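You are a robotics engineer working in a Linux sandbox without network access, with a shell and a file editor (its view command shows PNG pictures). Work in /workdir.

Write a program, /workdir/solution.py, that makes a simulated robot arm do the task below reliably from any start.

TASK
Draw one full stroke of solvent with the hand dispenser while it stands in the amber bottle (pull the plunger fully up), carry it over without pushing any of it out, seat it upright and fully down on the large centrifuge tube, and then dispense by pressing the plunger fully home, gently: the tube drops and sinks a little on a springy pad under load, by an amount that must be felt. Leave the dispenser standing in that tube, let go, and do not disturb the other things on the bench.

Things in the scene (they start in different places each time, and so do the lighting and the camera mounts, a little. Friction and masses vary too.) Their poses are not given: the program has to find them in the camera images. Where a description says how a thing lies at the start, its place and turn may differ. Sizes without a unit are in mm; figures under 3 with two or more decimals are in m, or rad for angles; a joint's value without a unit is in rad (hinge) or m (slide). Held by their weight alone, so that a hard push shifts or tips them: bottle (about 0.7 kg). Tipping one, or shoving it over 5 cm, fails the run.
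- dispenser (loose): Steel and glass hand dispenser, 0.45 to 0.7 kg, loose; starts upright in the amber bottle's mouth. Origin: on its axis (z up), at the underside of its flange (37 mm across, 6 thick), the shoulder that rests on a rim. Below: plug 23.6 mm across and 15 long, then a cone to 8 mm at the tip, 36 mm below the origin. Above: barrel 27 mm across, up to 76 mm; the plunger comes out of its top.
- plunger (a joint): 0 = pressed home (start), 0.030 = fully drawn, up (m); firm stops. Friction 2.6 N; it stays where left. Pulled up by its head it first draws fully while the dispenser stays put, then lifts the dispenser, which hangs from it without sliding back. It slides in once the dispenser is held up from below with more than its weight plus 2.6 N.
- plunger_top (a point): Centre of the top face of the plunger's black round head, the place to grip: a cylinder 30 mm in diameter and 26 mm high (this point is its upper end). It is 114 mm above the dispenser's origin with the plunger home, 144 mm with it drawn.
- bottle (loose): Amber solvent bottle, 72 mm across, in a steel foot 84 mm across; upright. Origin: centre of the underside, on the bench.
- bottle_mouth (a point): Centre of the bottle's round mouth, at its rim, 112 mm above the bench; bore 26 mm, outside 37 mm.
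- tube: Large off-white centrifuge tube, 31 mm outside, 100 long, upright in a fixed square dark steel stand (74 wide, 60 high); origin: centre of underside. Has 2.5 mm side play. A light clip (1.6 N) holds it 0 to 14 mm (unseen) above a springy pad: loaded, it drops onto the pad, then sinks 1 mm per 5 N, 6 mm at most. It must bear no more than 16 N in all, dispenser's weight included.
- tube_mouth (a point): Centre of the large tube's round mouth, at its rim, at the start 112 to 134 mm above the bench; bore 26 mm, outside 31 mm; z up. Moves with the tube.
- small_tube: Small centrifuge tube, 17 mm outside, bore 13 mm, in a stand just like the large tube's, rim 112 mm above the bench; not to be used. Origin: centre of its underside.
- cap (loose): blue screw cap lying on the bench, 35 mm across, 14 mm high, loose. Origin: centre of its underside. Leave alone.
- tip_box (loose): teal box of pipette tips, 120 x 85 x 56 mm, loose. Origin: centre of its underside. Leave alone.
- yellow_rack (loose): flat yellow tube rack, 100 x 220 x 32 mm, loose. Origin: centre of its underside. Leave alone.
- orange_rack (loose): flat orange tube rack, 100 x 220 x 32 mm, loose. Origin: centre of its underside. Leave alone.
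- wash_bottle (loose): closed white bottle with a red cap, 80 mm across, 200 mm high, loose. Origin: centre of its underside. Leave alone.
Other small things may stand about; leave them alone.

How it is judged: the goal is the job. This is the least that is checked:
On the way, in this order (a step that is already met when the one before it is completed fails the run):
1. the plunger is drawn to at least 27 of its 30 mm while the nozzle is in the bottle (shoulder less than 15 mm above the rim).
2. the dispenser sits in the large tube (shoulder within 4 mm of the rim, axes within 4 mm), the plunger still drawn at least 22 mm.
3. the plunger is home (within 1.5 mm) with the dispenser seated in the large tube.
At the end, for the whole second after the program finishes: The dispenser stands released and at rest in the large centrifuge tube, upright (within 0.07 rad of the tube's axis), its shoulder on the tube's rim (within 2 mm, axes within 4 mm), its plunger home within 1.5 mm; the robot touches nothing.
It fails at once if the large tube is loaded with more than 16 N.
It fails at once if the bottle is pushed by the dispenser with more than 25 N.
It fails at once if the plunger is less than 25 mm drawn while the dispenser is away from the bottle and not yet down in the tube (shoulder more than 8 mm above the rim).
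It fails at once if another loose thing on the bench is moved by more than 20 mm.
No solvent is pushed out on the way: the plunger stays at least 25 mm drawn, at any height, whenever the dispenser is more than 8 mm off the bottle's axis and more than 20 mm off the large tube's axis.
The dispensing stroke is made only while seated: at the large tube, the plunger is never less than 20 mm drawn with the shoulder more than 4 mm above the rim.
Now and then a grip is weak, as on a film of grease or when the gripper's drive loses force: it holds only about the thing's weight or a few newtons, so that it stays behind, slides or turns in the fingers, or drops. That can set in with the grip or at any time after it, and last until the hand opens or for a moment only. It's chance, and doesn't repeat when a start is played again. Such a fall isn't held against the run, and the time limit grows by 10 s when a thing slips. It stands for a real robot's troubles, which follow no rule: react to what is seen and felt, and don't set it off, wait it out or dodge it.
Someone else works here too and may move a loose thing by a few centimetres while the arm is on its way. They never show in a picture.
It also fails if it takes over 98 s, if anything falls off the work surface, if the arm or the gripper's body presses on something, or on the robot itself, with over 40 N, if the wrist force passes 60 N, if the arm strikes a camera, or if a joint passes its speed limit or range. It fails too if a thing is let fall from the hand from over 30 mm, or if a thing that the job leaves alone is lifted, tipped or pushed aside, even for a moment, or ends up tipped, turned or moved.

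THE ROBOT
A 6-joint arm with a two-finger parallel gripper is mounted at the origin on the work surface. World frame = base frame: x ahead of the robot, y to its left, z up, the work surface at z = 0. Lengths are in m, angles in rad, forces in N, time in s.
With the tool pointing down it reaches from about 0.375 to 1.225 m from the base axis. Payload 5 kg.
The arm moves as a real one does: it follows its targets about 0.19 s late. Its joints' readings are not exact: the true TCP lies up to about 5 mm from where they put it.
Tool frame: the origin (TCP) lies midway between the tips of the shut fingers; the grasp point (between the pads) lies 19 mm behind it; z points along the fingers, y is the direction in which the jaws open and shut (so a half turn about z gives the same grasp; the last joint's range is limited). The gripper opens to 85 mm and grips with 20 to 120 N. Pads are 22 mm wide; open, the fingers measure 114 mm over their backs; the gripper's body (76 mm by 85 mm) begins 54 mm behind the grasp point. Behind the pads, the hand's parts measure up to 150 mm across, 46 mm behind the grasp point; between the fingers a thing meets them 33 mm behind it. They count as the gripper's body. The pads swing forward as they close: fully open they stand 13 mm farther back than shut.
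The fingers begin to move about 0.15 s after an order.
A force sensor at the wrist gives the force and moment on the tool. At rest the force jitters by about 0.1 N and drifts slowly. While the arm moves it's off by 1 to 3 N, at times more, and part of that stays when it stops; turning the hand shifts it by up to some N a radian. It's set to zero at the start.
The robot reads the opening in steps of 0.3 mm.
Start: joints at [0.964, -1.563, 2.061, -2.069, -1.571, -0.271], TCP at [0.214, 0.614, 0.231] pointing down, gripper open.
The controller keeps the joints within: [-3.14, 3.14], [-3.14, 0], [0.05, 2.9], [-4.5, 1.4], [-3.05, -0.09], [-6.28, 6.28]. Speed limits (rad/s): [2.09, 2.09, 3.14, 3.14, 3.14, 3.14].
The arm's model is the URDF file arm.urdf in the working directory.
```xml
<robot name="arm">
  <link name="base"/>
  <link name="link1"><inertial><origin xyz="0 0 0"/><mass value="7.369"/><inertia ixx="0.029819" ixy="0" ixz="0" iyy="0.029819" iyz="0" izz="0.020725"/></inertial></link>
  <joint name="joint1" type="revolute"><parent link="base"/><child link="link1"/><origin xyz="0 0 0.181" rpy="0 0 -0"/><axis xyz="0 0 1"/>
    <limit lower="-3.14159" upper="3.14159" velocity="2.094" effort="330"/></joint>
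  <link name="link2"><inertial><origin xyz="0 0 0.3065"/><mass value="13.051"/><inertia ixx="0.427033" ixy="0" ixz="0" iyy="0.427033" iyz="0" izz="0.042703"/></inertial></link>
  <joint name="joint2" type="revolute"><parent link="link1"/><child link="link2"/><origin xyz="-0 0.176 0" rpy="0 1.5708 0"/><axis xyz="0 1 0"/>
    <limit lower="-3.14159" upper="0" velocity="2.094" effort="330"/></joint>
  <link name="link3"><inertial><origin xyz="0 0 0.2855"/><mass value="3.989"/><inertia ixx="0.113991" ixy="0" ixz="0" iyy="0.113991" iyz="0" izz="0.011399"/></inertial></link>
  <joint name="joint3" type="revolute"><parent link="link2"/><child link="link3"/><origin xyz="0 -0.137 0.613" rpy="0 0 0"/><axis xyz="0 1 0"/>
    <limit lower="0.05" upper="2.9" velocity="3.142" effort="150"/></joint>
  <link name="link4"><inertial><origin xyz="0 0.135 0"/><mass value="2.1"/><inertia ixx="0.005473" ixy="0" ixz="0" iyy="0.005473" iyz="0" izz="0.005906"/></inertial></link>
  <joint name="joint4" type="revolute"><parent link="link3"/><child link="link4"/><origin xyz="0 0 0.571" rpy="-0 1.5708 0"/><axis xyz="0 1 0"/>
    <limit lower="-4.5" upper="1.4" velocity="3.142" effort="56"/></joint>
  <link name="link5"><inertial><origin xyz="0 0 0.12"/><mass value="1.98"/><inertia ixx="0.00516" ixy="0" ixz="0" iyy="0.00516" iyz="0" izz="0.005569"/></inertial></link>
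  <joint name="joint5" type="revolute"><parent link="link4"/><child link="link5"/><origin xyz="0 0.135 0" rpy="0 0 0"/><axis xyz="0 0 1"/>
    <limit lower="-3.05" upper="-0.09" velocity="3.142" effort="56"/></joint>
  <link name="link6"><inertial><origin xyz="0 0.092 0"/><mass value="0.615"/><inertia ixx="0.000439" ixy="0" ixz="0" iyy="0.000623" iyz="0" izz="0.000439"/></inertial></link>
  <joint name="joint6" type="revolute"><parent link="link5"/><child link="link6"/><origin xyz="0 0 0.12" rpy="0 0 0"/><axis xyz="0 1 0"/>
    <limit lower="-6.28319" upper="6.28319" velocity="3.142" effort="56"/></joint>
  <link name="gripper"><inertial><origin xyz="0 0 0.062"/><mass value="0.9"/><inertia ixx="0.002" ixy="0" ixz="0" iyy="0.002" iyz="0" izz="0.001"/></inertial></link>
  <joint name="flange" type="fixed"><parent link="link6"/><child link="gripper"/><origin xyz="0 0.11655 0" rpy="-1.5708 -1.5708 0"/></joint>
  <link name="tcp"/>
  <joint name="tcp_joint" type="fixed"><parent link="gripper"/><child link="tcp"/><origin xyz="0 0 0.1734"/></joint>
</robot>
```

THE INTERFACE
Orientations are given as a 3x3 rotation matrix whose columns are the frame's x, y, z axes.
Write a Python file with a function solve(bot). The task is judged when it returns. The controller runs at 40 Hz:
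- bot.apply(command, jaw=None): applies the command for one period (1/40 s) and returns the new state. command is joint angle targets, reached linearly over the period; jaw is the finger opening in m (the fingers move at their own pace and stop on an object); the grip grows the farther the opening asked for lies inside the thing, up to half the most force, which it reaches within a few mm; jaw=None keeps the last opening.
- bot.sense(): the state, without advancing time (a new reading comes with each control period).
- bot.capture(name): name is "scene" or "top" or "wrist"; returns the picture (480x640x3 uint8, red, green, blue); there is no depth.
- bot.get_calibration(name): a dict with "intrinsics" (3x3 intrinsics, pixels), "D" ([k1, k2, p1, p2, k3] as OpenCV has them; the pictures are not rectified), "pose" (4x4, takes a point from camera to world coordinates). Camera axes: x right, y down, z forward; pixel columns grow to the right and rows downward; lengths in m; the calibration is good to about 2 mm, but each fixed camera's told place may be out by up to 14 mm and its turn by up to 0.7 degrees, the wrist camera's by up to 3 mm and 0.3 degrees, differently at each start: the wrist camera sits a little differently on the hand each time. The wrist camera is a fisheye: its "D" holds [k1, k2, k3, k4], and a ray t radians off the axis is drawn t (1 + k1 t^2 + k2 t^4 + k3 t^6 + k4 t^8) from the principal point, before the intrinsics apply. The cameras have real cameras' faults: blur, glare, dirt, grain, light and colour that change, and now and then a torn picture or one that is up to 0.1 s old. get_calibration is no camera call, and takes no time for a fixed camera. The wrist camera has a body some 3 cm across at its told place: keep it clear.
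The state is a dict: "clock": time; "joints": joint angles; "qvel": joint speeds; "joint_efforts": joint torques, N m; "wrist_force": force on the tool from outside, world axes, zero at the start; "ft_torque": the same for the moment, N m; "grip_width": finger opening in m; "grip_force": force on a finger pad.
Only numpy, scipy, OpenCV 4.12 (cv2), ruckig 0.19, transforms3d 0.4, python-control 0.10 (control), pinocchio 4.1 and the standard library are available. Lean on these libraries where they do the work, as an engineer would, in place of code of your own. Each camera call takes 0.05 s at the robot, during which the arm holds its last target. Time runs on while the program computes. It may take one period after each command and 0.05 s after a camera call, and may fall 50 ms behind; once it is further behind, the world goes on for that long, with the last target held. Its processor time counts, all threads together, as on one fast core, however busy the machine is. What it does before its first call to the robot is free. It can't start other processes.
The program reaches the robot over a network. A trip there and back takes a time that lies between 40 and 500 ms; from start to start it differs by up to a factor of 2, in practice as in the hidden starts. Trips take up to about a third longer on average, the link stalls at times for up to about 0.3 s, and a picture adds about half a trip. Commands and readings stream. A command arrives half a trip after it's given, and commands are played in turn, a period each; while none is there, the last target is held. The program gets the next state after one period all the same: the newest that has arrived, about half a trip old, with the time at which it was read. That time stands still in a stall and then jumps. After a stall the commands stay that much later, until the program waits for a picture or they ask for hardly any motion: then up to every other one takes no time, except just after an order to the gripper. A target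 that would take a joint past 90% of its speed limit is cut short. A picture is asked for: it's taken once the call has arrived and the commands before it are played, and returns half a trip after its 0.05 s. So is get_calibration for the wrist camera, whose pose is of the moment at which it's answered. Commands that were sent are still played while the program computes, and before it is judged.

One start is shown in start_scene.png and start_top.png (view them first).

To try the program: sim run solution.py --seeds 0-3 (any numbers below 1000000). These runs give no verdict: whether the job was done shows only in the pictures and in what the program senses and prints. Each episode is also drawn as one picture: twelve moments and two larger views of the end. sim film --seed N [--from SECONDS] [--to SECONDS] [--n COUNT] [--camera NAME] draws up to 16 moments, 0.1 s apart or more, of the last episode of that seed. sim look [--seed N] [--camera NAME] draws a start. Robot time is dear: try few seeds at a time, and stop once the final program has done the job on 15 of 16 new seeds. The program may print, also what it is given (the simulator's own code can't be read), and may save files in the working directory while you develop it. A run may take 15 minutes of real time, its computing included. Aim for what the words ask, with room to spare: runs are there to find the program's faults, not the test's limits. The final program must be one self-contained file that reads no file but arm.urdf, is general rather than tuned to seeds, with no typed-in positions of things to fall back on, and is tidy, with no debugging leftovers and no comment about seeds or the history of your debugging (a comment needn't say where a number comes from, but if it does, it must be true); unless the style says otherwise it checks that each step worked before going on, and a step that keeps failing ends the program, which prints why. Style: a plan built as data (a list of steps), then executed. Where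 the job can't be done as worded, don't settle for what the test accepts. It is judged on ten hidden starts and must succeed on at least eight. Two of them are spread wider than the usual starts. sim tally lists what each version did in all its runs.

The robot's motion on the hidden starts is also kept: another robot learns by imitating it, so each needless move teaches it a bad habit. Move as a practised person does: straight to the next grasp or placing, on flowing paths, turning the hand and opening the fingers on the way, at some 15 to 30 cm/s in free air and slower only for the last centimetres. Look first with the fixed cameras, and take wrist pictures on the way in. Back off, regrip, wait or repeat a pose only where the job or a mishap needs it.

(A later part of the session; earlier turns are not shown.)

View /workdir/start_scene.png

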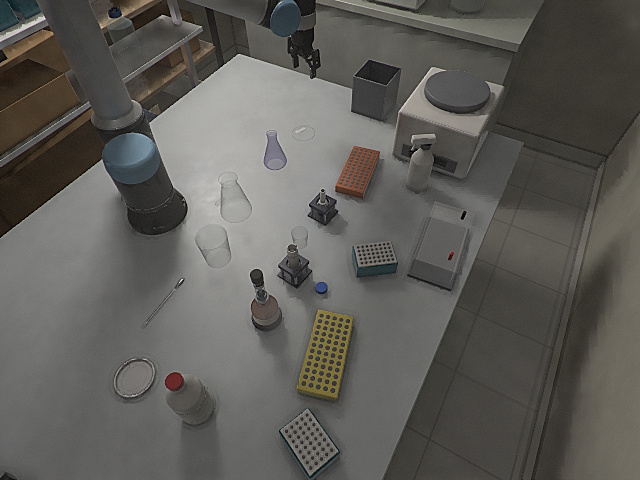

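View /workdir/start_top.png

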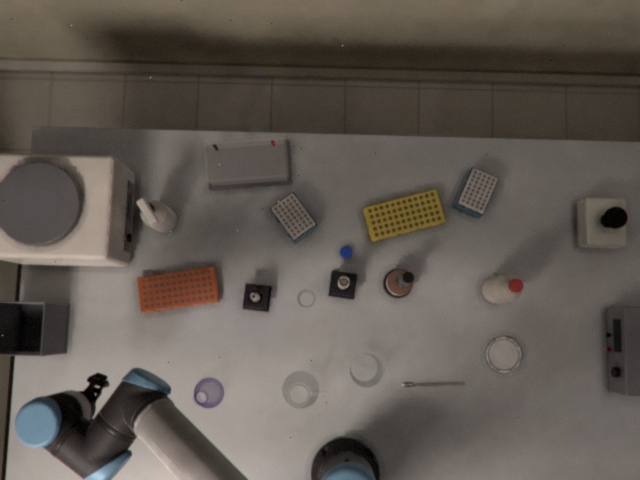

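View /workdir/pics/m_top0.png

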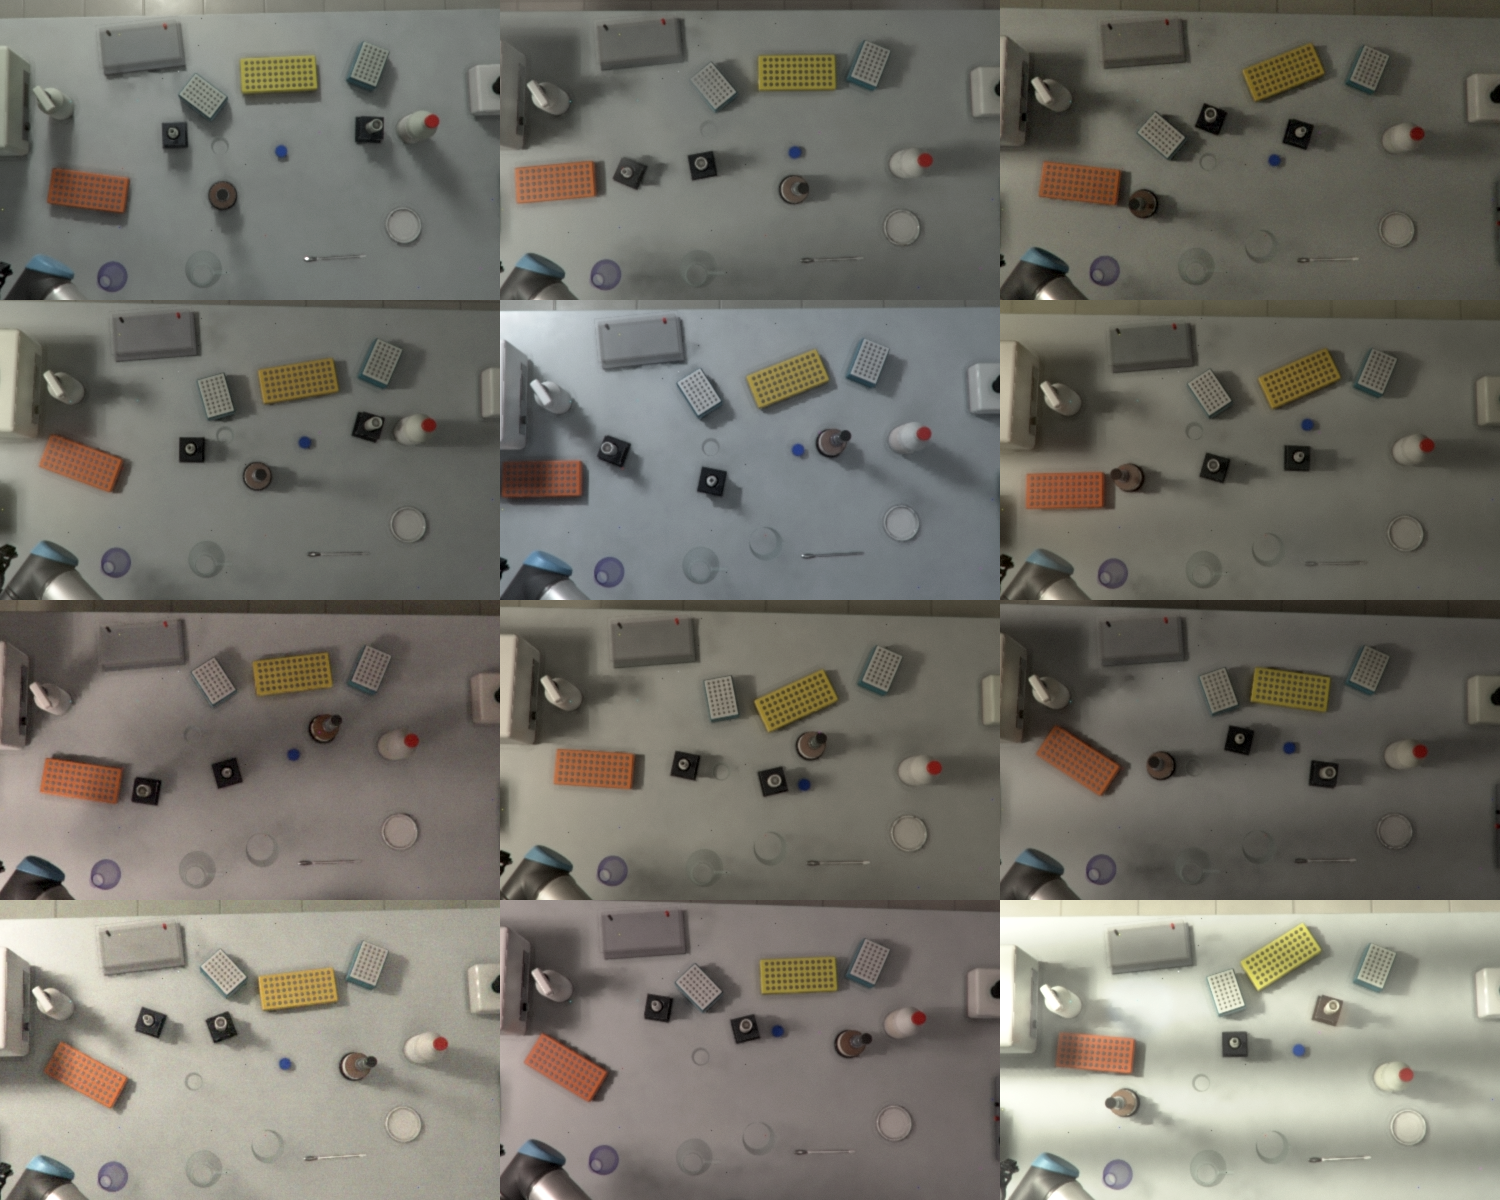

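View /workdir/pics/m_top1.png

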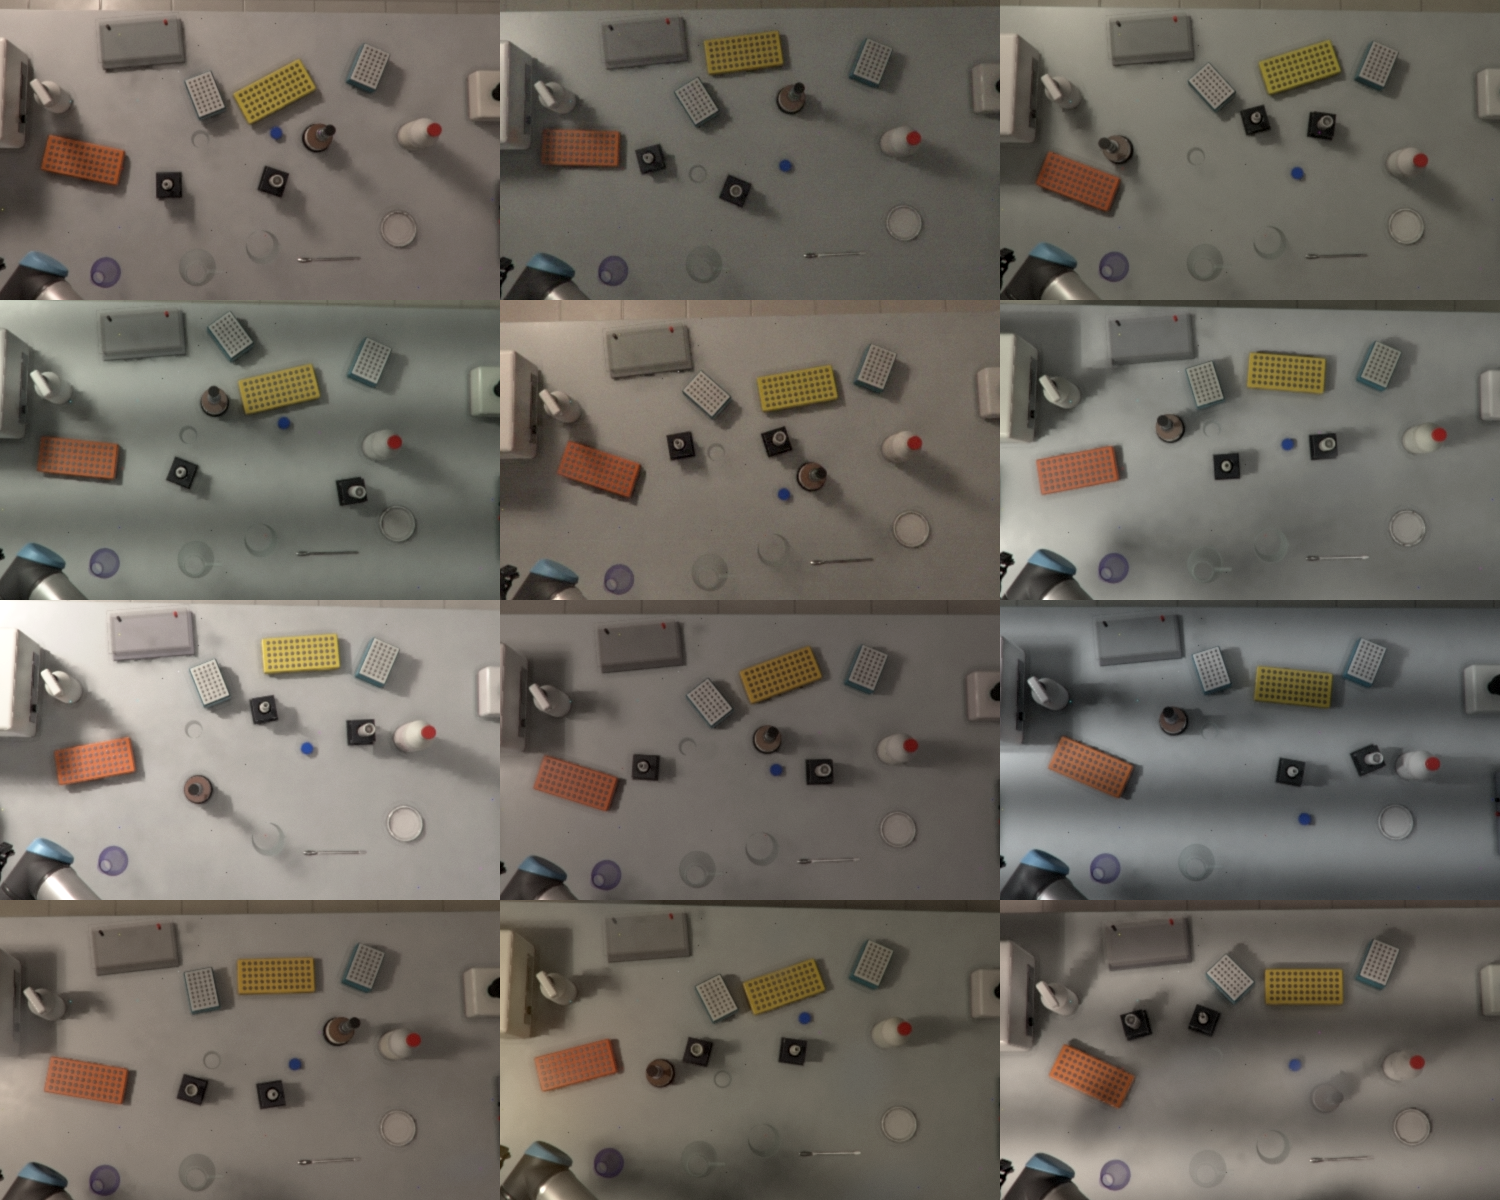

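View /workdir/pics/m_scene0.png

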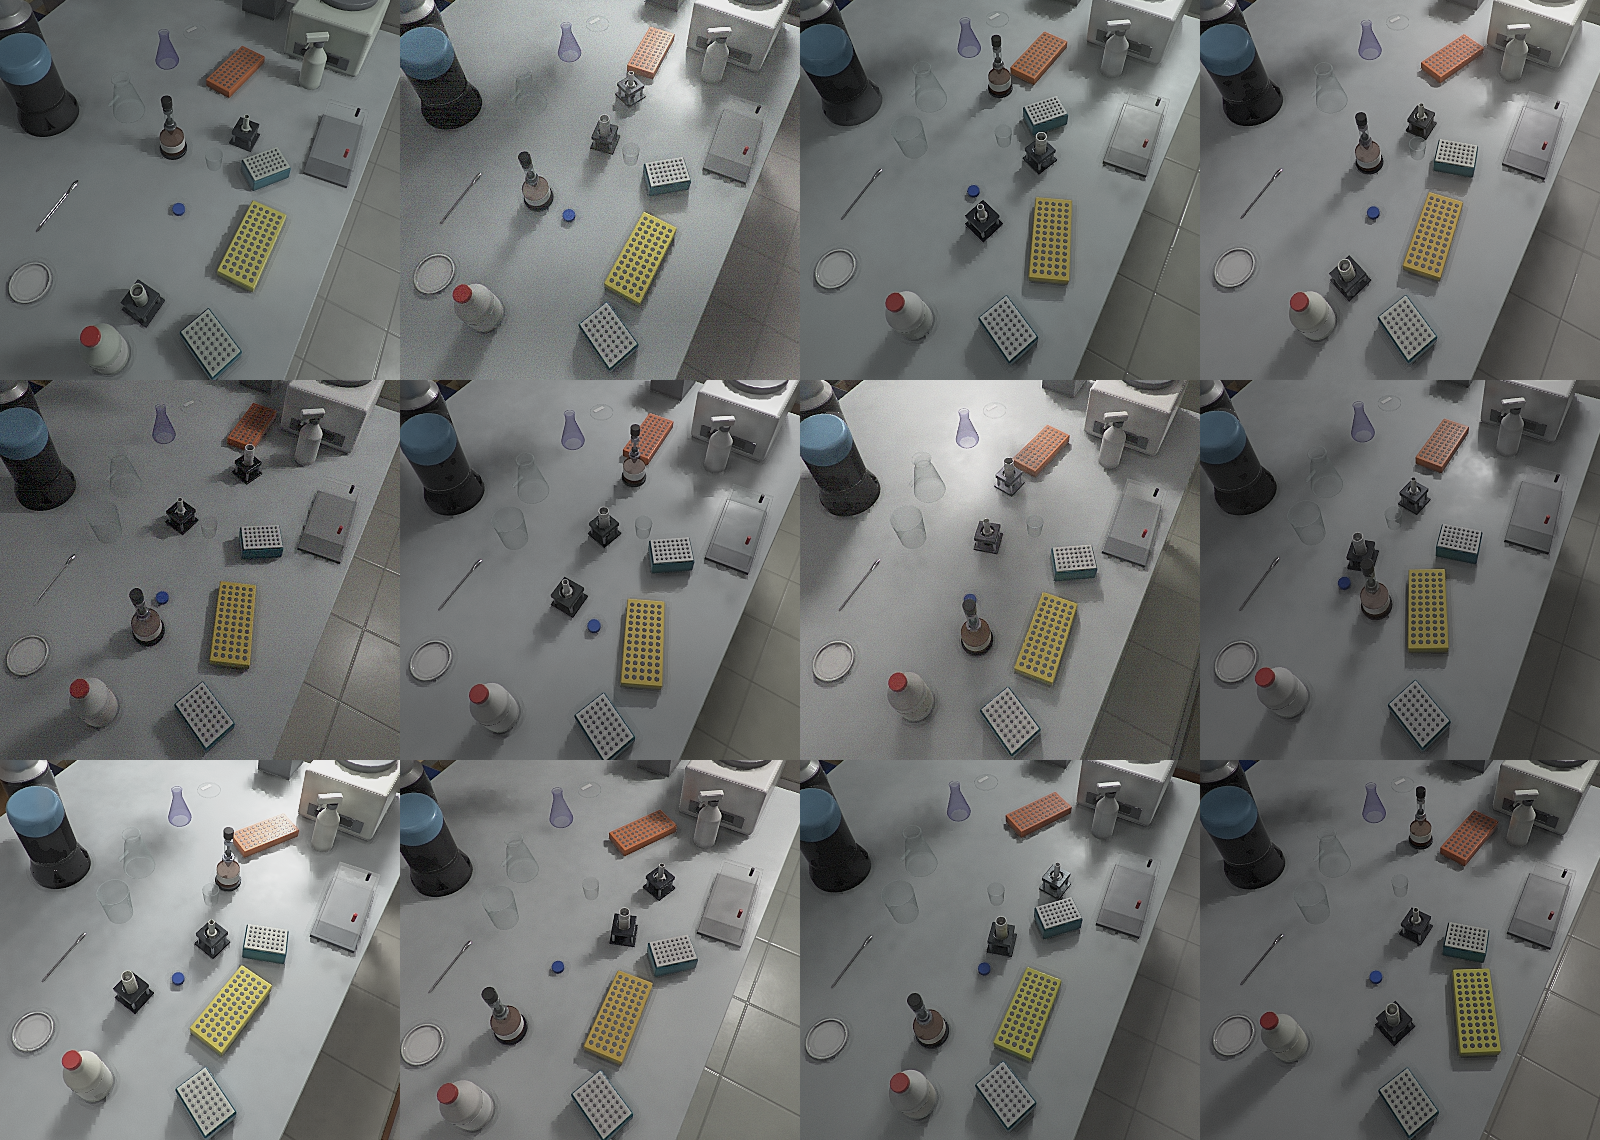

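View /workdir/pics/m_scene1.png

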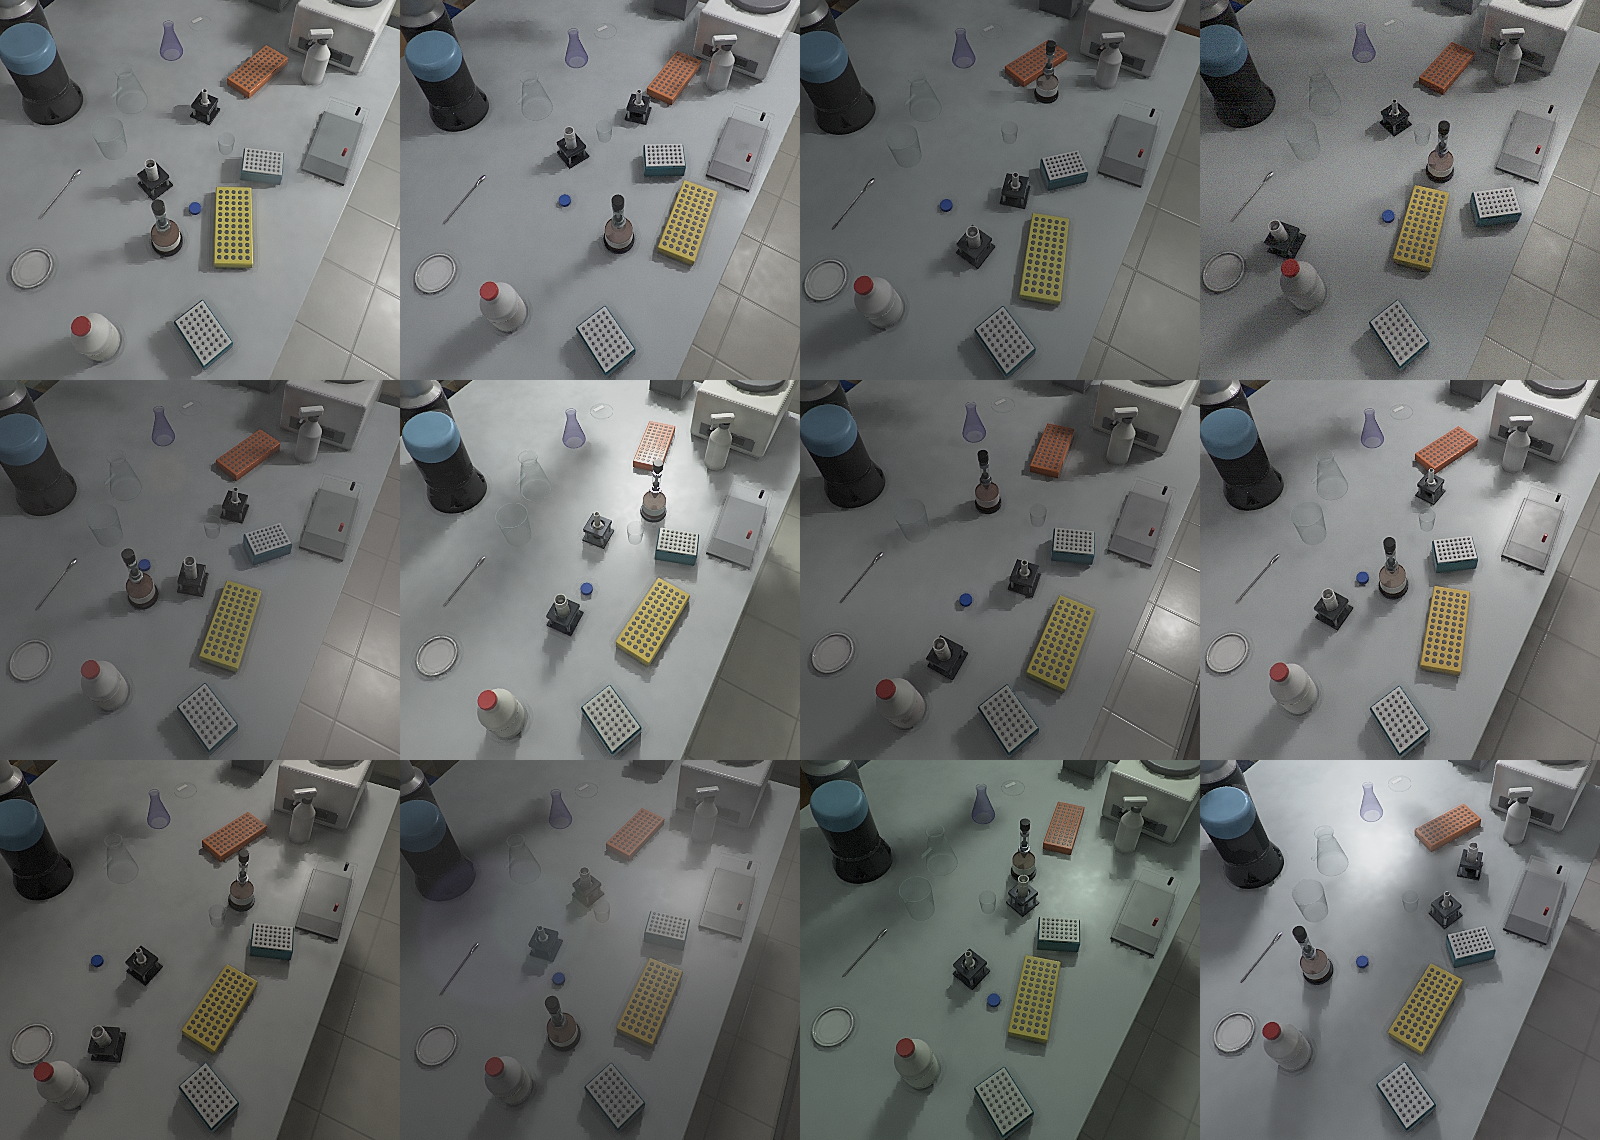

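```bash
cd /workdir; cat > m2.py <<'E'
import pickle,glob,cv2,numpy as np
fs=sorted(glob.glob('data/g*.pkl'))
ds=[pickle.load(open(f,'rb')) for f in fs]
z=lambda i:cv2.resize(i[...,::-1],None,fx=6,fy=6,interpolation=cv2.INTER_CUBIC)
cv2.imwrite('pics/z.png',np.hstack([z(ds[12]['scene'][180:370,220:340]),z(ds[12]['top'][200:390,250:450])]))
E
python m2.py
```

View /workdir/pics/z.png

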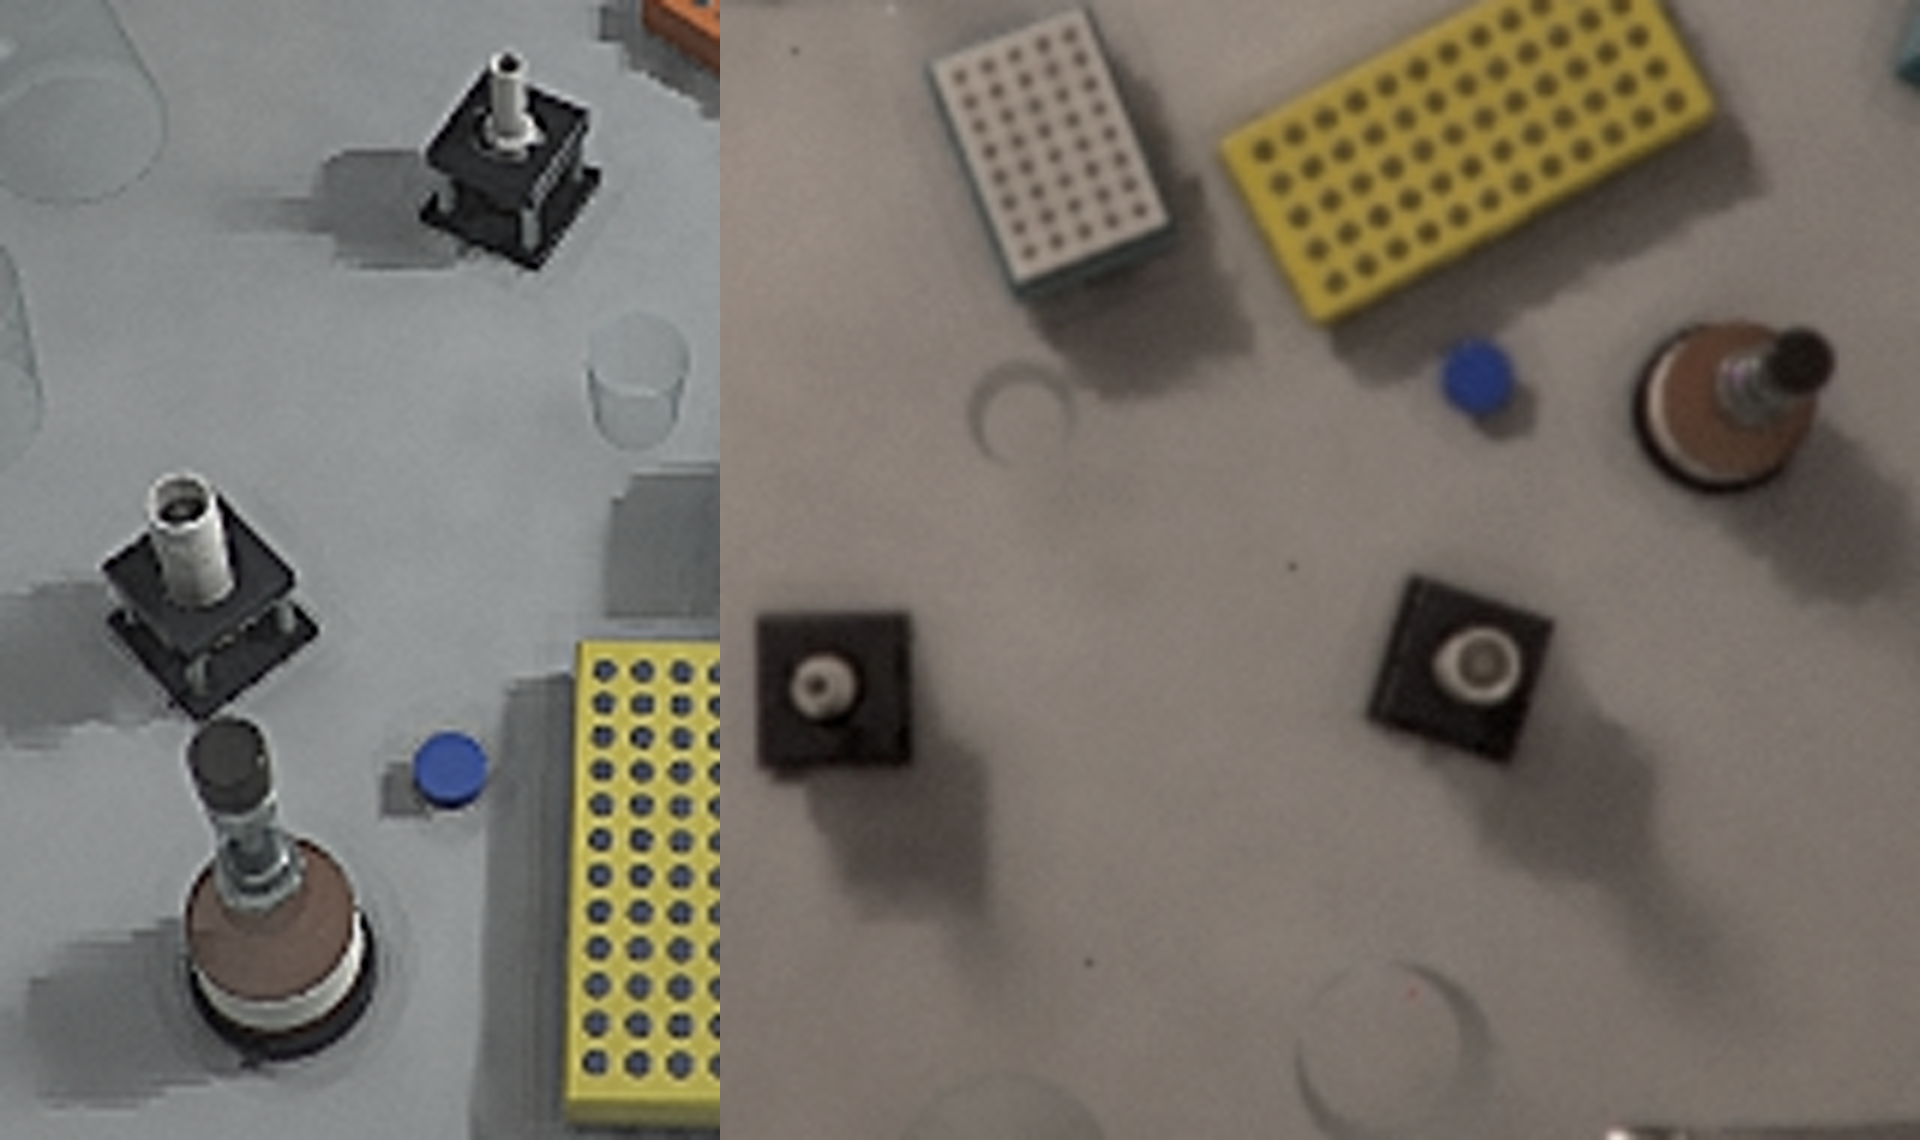

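```bash
cd /workdir; cat > fx.py <<'E'
import numpy as np, cv2
from scipy import ndimage
class Camera:
    def __init__(self, cal, fisheye=False, pose=None):
        self.K=np.array(cal["intrinsics"],float); self.D=np.array(cal["D"],float); self.fisheye=fisheye
        self.pose=np.array(cal["pose"] if pose is None else pose,float)
    def project(self,pts):
        c=(np.reshape(pts,(-1,3))-self.pose[:3,3])@self.pose[:3,:3]
        r=np.hypot(c[:,0],c[:,1])+1e-12
        if self.fisheye:
            t=np.arctan2(r,c[:,2]); s=t*np.polyval(np.r_[self.D[::-1],1],t*t)/r
        else:
            t=(r/c[:,2])**2; s=(1+t*(self.D[0]+t*(self.D[1]+t*self.D[4])))/c[:,2]
        return (c[:,:2]*s[:,None]*np.diag(self.K)[:2]+self.K[:2,2]).reshape(np.shape(pts)[:-1]+(2,))
    def on_plane(self,px,z):
        p=np.reshape(px,(-1,1,2)).astype(float)
        n=(cv2.fisheye.undistortPoints if self.fisheye else cv2.undistortPoints)(p,self.K,self.D)[:,0]
        d=np.c_[n,np.ones(len(n))]@self.pose[:3,:3].T
        o=self.pose[:3,3]
        return (o+d*((z-o[2])/d[:,2:])).reshape(np.shape(px)[:-1]+(3,))
def ring(r,z,n=20,turn=0.):
    a=turn+np.arange(n)*2*np.pi/n
    return np.c_[r*np.cos(a),r*np.sin(a),np.full(n,z)]
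def solid(r,z0,z1,col,n=20,turn=0.,r1=None):
    return np.vstack([ring(r,z0,n,turn),ring(r if r1 is None else r1,z1,n,turn)]),col
DARK=(.3,.3,.3);AMBER=(.85,.6,.5);WHITE=(1.1,1.1,1.05);STEEL=(.7,.7,.7)
def bottle_model():
    return [solid(.042,0,.014,(.2,.2,.2)),solid(.036,.014,.022,(.5,.33,.27)),solid(.036,.022,.052,WHITE),solid(.036,.052,.075,AMBER),
      solid(.0185,.085,.118,STEEL),solid(.0135,.118,.188,STEEL),solid(.015,.2,.226,DARK)]
def stand_model(large,turn):
    r,b,h=(.0155,.013,.123) if large else (.0085,.0065,.112)
    m=[solid(.037*2**.5,0,.006,DARK,4,turn),solid(.02,.006,.054,DARK),solid(.033*2**.5,.054,.06,DARK,4,turn)]
    if not large: m.append(solid(.015,.06,.062,WHITE))
    return m+[solid(r,.06,h,WHITE),solid(b*.9,h,h,(.6,.6,.6))]
def relative(img):
    f=img.astype(np.float32)+4
    small=cv2.resize(img,None,fx=.25,fy=.25,interpolation=cv2.INTER_AREA)
    bg=cv2.resize(cv2.medianBlur(small,21),img.shape[1::-1]).astype(np.float32)+4
    return cv2.GaussianBlur(np.minimum(f/bg,1.3),(0,0),.7)
def feat(r):
    g=r.mean(2)
    return np.dstack([g,2*(r[...,0]-r[...,2]),2*(r[...,0]-r[...,1])]).astype(np.float32)
def render(cam,model,xy,pad=4):
    polys=[cam.project(p+np.r_[xy,0]) for p,_ in model]
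    al=np.vstack(polys); lo=np.floor(al.min(0))-pad; size=(np.ceil(al.max(0))+pad-lo).astype(int)
    im=np.full((size[1]*3,size[0]*3,3),128,np.uint8)
    for p,(_,c) in zip(polys,model):
        cv2.fillConvexPoly(im,cv2.convexHull(np.int32(np.round(((p-lo)*3+1)*8))),[128*v for v in c],cv2.LINE_8,3)
    im=cv2.resize(im,tuple(size),interpolation=cv2.INTER_AREA).astype(np.float32)/128
    return feat(cv2.GaussianBlur(im,(0,0),.9)),lo.astype(int)
def match(cam,F,model,xy,reach):
    t,lo=render(cam,model,xy)
    c=cam.project(np.r_[xy,.06])
    m=int(reach*cam.K[0,0]/np.linalg.norm(cam.pose[:3,3]-np.r_[xy,0]))+1
    h,w=t.shape[:2]
    roi=cv2.getRectSubPix(F,(w+2*m,h+2*m),(lo[0]+(w-1)/2,lo[1]+(h-1)/2))
    s=cv2.matchTemplate(roi,t,cv2.TM_CCOEFF_NORMED)
    _,v,_,at=cv2.minMaxLoc(s)
    return v,cam.on_plane(c+np.array(at)-m,.06)[:2]
def candidates(cam,rel,n=10):
    g=cv2.resize(rel.mean(2),None,fx=.5,fy=.5,interpolation=cv2.INTER_AREA)
    d=cv2.GaussianBlur(g,(0,0),10)-cv2.GaussianBlur(g,(0,0),4)
    v,u=np.nonzero((d==cv2.dilate(d,np.ones((11,11))))&(d>.02))
    p=cam.on_plane(np.c_[u,v]*2+.5,.04)[:,:2]
    r=np.hypot(*p.T)
    ok=(r>.33)&(r<1.0)&(p[:,0]>.25)&(abs(p[:,1])<.6)
    return p[ok][np.argsort(-d[v,u][ok])[:n]]
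def survey(views):
    rels=[relative(i) for _,i in views]; Fs=[feat(r) for r in rels]
    spots=[]
    for (cam,_),r in zip(views,rels):
        for p in candidates(cam,r):
            if all(np.linalg.norm(p-s)>.025 for s in spots): spots.append(p)
    turns=np.arange(5)*np.pi/10
    kinds={"bottle":[bottle_model()],"large":[stand_model(1,t) for t in turns],"small":[stand_model(0,t) for t in turns]}
    out={k:[] for k in kinds}
    for p in spots:
        for k,ms in kinds.items():
            best=max(([match(c,F,m,p,.04) for (c,_),F in zip(views,Fs)] for m in ms),key=lambda r:r[0][0]+r[1][0])
            out[k].append((best[0][0]+best[1][0],best))
    return out
if __name__=="__main__":
    import pickle,glob,time
    cv2.setNumThreads(1)
    for i,f in enumerate(sorted(glob.glob('data/g*.pkl'))):
        d=pickle.load(open(f,'rb')); t=time.time()
        o=survey([(Camera(d[n+'_cal']),d[n]) for n in("top","scene")])
        print(i,len(o['bottle']),round(time.time()-t,2))
        for k in o:
            print('  ',k,*["| %.2f %.2f %s %s"%(b[0][0],b[1][0],b[0][1].round(3),((b[1][1]-b[0][1])*1e3).round()) for _,b in sorted(o[k],key=lambda a:-a[0])[:3]])
E
python fx.py
```

```text
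0 20 0.68
   bottle | 0.85 0.79 [0.42  0.095] [ 18. -24.] | 0.35 0.77 [0.422 0.078] [14. -4.] | 0.43 0.40 [0.447 0.388] [-10. -25.]
   large | 0.80 0.83 [0.593 0.231] [ 23. -23.] | 0.76 0.83 [0.593 0.225] [ 22. -20.] | 0.69 0.82 [ 0.601 -0.339] [ 22. -17.]
   small | 0.81 0.88 [0.595 0.231] [ 20. -23.] | 0.76 0.87 [0.593 0.225] [ 22. -20.] | 0.65 0.81 [ 0.601 -0.339] [ 20. -18.]
1 14 0.49
   bottle | 0.83 0.76 [ 0.452 -0.137] [-20.   6.] | 0.64 0.76 [ 0.444 -0.137] [-12.   5.] | 0.41 0.39 [0.471 0.452] [-7. 18.]
   large | 0.91 0.78 [0.522 0.122] [-18.   8.] | 0.80 0.45 [0.502 0.324] [-10. -32.] | 0.66 0.53 [0.859 0.199] [-14.   7.]
   small | 0.89 0.78 [0.522 0.122] [-19.   3.] | 0.81 0.52 [0.502 0.324] [-12. -28.] | 0.62 0.50 [0.859 0.199] [-14.   7.]
2 17 0.59
   bottle | 0.73 0.59 [0.415 0.288] [-23.  12.] | 0.42 0.39 [0.459 0.541] [  3. -48.] | 0.41 0.31 [ 0.621 -0.157] [-21.   3.]
   large | 0.86 0.77 [ 0.624 -0.154] [-18.   6.] | 0.82 0.63 [0.663 0.099] [-20.   7.] | 0.68 0.56 [0.865 0.205] [-19.  10.]
   small | 0.90 0.81 [ 0.624 -0.154] [-18.   6.] | 0.79 0.71 [0.663 0.099] [-20.   7.] | 0.64 0.52 [0.865 0.202] [-20.   8.]
3 17 0.59
   bottle | 0.81 0.70 [ 0.466 -0.024] [ 0. 13.] | 0.79 0.70 [ 0.467 -0.025] [-0. 13.] | 0.45 0.49 [0.453 0.408] [ 17. -20.]
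   large | 0.89 0.83 [ 0.617 -0.342] [ 2. 15.] | 0.89 0.84 [ 0.616 -0.34 ] [ 2. 12.] | 0.85 0.79 [0.538 0.166] [3. 8.]
   small | 0.86 0.83 [0.538 0.166] [3. 8.] | 0.85 0.83 [ 0.616 -0.343] [ 4. 13.] | 0.85 0.82 [ 0.617 -0.342] [ 4. 13.]
4 19 0.65
   bottle | 0.76 0.60 [ 0.565 -0.245] [ 1. -8.] | 0.68 0.56 [ 0.562 -0.25 ] [ 6. -4.] | 0.36 0.39 [0.461 0.492] [-16. -14.]
   large | 0.85 0.83 [0.459 0.097] [  1. -10.] | 0.85 0.83 [0.459 0.096] [ 1. -9.] | 0.68 0.58 [0.839 0.199] [ 2. -4.]
   small | 0.87 0.86 [0.461 0.096] [-2. -9.] | 0.87 0.86 [0.459 0.097] [  1. -10.] | 0.67 0.66 [0.553 0.373] [ -1. -10.]
5 18 0.63
   bottle | 0.59 0.27 [0.474 0.346] [-12.  20.] | 0.37 0.43 [ 0.549 -0.495] [-64.  60.] | 0.41 0.36 [0.425 0.453] [22. 33.]
   large | 0.85 0.82 [0.506 0.106] [-6.  3.] | 0.86 0.81 [ 0.533 -0.131] [ 2. -1.] | 0.86 0.80 [ 0.534 -0.129] [ 0. -2.]
   small | 0.89 0.83 [ 0.533 -0.129] [ 2. -4.] | 0.90 0.83 [ 0.534 -0.129] [ 0. -2.] | 0.84 0.81 [0.506 0.106] [-6.  3.]
6 15 0.54
   bottle | 0.90 0.81 [ 0.629 -0.237] [ 4. 15.] | 0.38 0.43 [0.495 0.519] [ -5. -22.] | 0.43 0.22 [0.499 0.034] [ 0. 18.]
   large | 0.87 0.78 [0.499 0.04 ] [ 3. 13.] | 0.89 0.43 [0.442 0.267] [4. 9.] | 0.65 0.56 [0.845 0.192] [ 9. 20.]
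   small | 0.90 0.82 [0.499 0.04 ] [ 5. 10.] | 0.86 0.43 [0.442 0.267] [4. 9.] | 0.62 0.53 [0.842 0.192] [12. 20.]
7 14 0.52
   bottle | 0.65 0.48 [ 0.581 -0.167] [-13.  10.] | 0.39 0.40 [0.478 0.367] [-2. -1.] | 0.38 0.33 [ 0.751 -0.187] [2. 4.]
   large | 0.90 0.79 [ 0.478 -0.062] [-12.  14.] | 0.87 0.71 [0.515 0.189] [-7.  8.] | 0.70 0.55 [0.853 0.2  ] [-9.  6.]
   small | 0.90 0.78 [0.515 0.189] [-9. 12.] | 0.89 0.76 [ 0.478 -0.062] [-12.  14.] | 0.66 0.52 [0.853 0.198] [-9.  9.]
8 20 0.72
   bottle | 0.79 0.45 [0.511 0.221] [17. -3.] | 0.44 0.44 [0.493 0.378] [ 15. -15.] | 0.37 0.44 [0.51  0.203] [19. 10.]
   large | 0.92 0.89 [ 0.495 -0.244] [21. -1.] | 0.92 0.87 [ 0.497 -0.243] [19. -1.] | 0.87 0.77 [ 0.586 -0.001] [18. -4.]
   small | 0.88 0.87 [ 0.495 -0.244] [21. -1.] | 0.89 0.86 [ 0.497 -0.243] [17. -2.] | 0.90 0.81 [ 0.586 -0.001] [18. -4.]
9 16 0.58
   bottle | 0.84 0.79 [ 0.518 -0.305] [-18.   3.] | 0.83 0.79 [ 0.519 -0.305] [-21.   4.] | 0.43 0.53 [0.469 0.402] [-17. -10.]
   large | 0.82 0.81 [0.642 0.074] [-19.   8.] | 0.83 0.66 [0.663 0.28 ] [-22.   6.] | 0.67 0.55 [0.842 0.379] [-19. -12.]
   small | 0.85 0.73 [0.663 0.28 ] [-22.   6.] | 0.80 0.77 [0.642 0.074] [-19.   8.] | 0.66 0.56 [0.842 0.382] [-20. -20.]
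10 19 0.69
   bottle | 0.86 0.80 [ 0.559 -0.302] [8. 5.] | 0.86 0.78 [ 0.559 -0.303] [10.  4.] | 0.43 0.53 [0.446 0.434] [-5.  3.]
   large | 0.85 0.76 [ 0.596 -0.001] [8. 9.] | 0.86 0.76 [0.596 0.001] [10.  6.] | 0.85 0.64 [0.651 0.252] [11. -3.]
   small | 0.83 0.73 [ 0.596 -0.001] [9. 7.] | 0.83 0.73 [ 0.596 -0.002] [10.  9.] | 0.88 0.64 [0.651 0.252] [13. -2.]
11 20 0.71
   bottle | 0.77 0.72 [0.394 0.368] [ 5. -9.] | 0.45 0.72 [0.392 0.349] [ 9. 10.] | 0.42 0.44 [0.513 0.37 ] [ 26. -35.]
   large | 0.84 0.86 [ 0.657 -0.221] [  8. -11.] | 0.84 0.85 [ 0.657 -0.221] [  9. -10.] | 0.79 0.79 [0.56 0.05] [ 10. -13.]
   small | 0.80 0.83 [ 0.657 -0.221] [10. -9.] | 0.80 0.82 [0.56 0.05] [ 10. -13.] | 0.80 0.82 [ 0.657 -0.221] [ 10. -12.]
12 18 0.64
   bottle | 0.76 0.71 [ 0.598 -0.2  ] [  5. -17.] | 0.57 0.68 [ 0.597 -0.208] [ 6. -5.] | 0.44 0.46 [0.501 0.391] [ 15. -43.]
   large | 0.89 0.84 [ 0.47  -0.073] [ 10. -19.] | 0.86 0.84 [ 0.472 -0.076] [ 10. -17.] | 0.84 0.84 [0.459 0.225] [ 12. -24.]
   small | 0.85 0.88 [0.462 0.225] [  9. -24.] | 0.81 0.88 [0.462 0.221] [  9. -19.] | 0.87 0.82 [ 0.47  -0.073] [ 10. -19.]
13 18 0.65
   bottle | 0.81 0.77 [ 0.712 -0.118] [-20.  -6.] | 0.62 0.75 [ 0.712 -0.125] [-18.   1.] | 0.37 0.35 [ 0.847 -0.078] [-16.  -5.]
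   large | 0.88 0.89 [0.45  0.048] [-15. -10.] | 0.76 0.61 [0.544 0.289] [-18. -11.] | 0.64 0.55 [0.842 0.389] [-14. -37.]
   small | 0.88 0.86 [0.45  0.048] [-15. -10.] | 0.77 0.65 [0.544 0.289] [-16. -10.] | 0.63 0.57 [0.842 0.389] [-14. -37.]
14 19 0.68
   bottle | 0.57 0.39 [0.541 0.393] [-80.  13.] | 0.44 0.48 [0.406 0.431] [ 19. -22.] | 0.41 0.47 [0.434 0.418] [-12.  -6.]
   large | 0.82 0.83 [ 0.62  -0.193] [  4. -10.] | 0.82 0.82 [ 0.621 -0.193] [ 4. -9.] | 0.78 0.70 [ 0.631 -0.001] [ 6. -5.]
   small | 0.79 0.81 [ 0.62  -0.193] [  4. -10.] | 0.80 0.80 [ 0.618 -0.193] [  5. -10.] | 0.80 0.73 [ 0.631 -0.001] [ 7. -8.]
15 18 0.65
   bottle | 0.70 0.71 [0.671 0.097] [-2.  6.] | 0.66 0.70 [0.672 0.095] [-6.  9.] | 0.41 0.43 [0.478 0.4  ] [19.  0.]
   large | 0.84 0.82 [0.466 0.184] [-4.  4.] | 0.84 0.71 [ 0.425 -0.301] [-6.  6.] | 0.83 0.70 [ 0.426 -0.3  ] [-7.  5.]
   small | 0.85 0.85 [0.466 0.184] [-4.  4.] | 0.80 0.68 [ 0.425 -0.301] [-4.  8.] | 0.79 0.68 [ 0.426 -0.3  ] [-7.  5.]
16 20 0.71
   bottle | 0.84 0.65 [ 0.482 -0.18 ] [16. 26.] | 0.85 0.43 [ 0.483 -0.179] [ 6. 20.] | 0.47 0.48 [0.505 0.349] [ 9. 12.]
   large | 0.85 0.78 [0.58  0.194] [18. 20.] | 0.84 0.71 [0.577 0.191] [17. 13.] | 0.77 0.74 [ 0.584 -0.084] [17. 24.]
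   small | 0.87 0.88 [0.58  0.194] [18. 20.] | 0.85 0.76 [0.579 0.194] [12. 14.] | 0.74 0.70 [ 0.584 -0.084] [19. 21.]
17 20 0.74
   bottle | 0.78 0.44 [0.594 0.25 ] [19. -6.] | 0.62 0.42 [0.592 0.243] [20.  2.] | 0.42 0.42 [ 0.599 -0.513] [-75.  56.]
   large | 0.92 0.81 [ 0.547 -0.188] [ 26. -12.] | 0.92 0.80 [ 0.549 -0.188] [ 25. -12.] | 0.90 0.76 [0.486 0.087] [ 23. -13.]
   small | 0.88 0.82 [ 0.547 -0.185] [ 26. -15.] | 0.91 0.78 [0.486 0.087] [ 23. -13.] | 0.89 0.80 [ 0.549 -0.188] [ 27. -14.]
18 19 0.69
   bottle | 0.83 0.77 [0.424 0.16 ] [10. -3.] | 0.73 0.76 [0.425 0.153] [6. 4.] | 0.48 0.41 [0.498 0.372] [ 19. -15.]
   large | 0.91 0.86 [ 0.599 -0.301] [  8. -11.] | 0.90 0.86 [ 0.598 -0.303] [ 9. -9.] | 0.78 0.69 [ 0.655 -0.025] [12. -9.]
   small | 0.86 0.83 [ 0.599 -0.301] [ 10. -10.] | 0.86 0.83 [ 0.598 -0.3  ] [  9. -12.] | 0.80 0.73 [ 0.659 -0.023] [ 9. -9.]
19 19 0.7
   bottle | 0.82 0.74 [ 0.608 -0.055] [-28. -10.] | 0.63 0.75 [ 0.599 -0.053] [-18.  -9.] | 0.48 0.69 [ 0.607 -0.07 ] [-24.   4.]
   large | 0.89 0.88 [ 0.518 -0.204] [-27. -11.] | 0.88 0.85 [ 0.515 -0.205] [-26. -10.] | 0.84 0.43 [0.526 0.29 ] [-15. -35.]
   small | 0.87 0.85 [ 0.515 -0.205] [-24. -12.] | 0.86 0.86 [ 0.515 -0.204] [-24. -11.] | 0.86 0.57 [0.526 0.293] [-21. -22.]
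20 20 0.69
   bottle | 0.78 0.42 [0.626 0.181] [14. 10.] | 0.76 0.41 [0.626 0.181] [13. 11.] | 0.37 0.51 [0.476 0.335] [ 1. -2.]
   large | 0.89 0.89 [ 0.512 -0.382] [ 9. 12.] | 0.89 0.87 [ 0.514 -0.384] [10. 12.] | 0.86 0.85 [ 0.477 -0.16 ] [12. 12.]
   small | 0.90 0.89 [ 0.477 -0.16 ] [12. 12.] | 0.91 0.88 [ 0.477 -0.158] [14.  9.] | 0.85 0.84 [ 0.512 -0.382] [11. 10.]
21 16 0.58
   bottle | 0.85 0.78 [ 0.631 -0.269] [-17. -11.] | 0.39 0.44 [0.505 0.373] [-45. -14.] | 0.32 0.43 [ 0.57  -0.482] [-74.  60.]
   large | 0.88 0.78 [ 0.455 -0.07 ] [-19. -13.] | 0.87 0.78 [ 0.453 -0.068] [-16. -14.] | 0.85 0.70 [0.472 0.154] [-21.  -9.]
   small | 0.91 0.82 [ 0.455 -0.07 ] [-19. -13.] | 0.91 0.82 [ 0.453 -0.068] [-16. -14.] | 0.85 0.70 [0.472 0.154] [-18.  -8.]
22 15 0.55
   bottle | 0.79 0.67 [0.472 0.239] [-5. 17.] | 0.41 0.37 [0.499 0.399] [-2. 25.] | 0.48 0.23 [ 0.538 -0.149] [-4. 24.]
   large | 0.88 0.80 [ 0.538 -0.143] [-0. 13.] | 0.76 0.57 [0.535 0.131] [-6. 14.] | 0.63 0.51 [0.849 0.188] [-0. 16.]
   small | 0.92 0.83 [ 0.538 -0.143] [-0. 13.] | 0.76 0.61 [0.535 0.131] [-4.  6.] | 0.61 0.53 [0.472 0.233] [-7. 21.]
23 14 0.5
   bottle | 0.48 0.72 [ 0.414 -0.206] [-5. 11.] | 0.37 0.42 [0.532 0.51 ] [-16. -20.] | 0.37 0.41 [0.465 0.374] [-26.   4.]
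   large | 0.84 0.80 [0.64  0.134] [-7.  8.] | 0.84 0.69 [0.632 0.326] [-6.  4.] | 0.54 0.58 [0.853 0.198] [-12.  12.]
   small | 0.87 0.84 [0.64  0.134] [-7.  8.] | 0.81 0.73 [0.634 0.326] [-11.   8.] | 0.54 0.56 [0.853 0.198] [-12.  12.]
```

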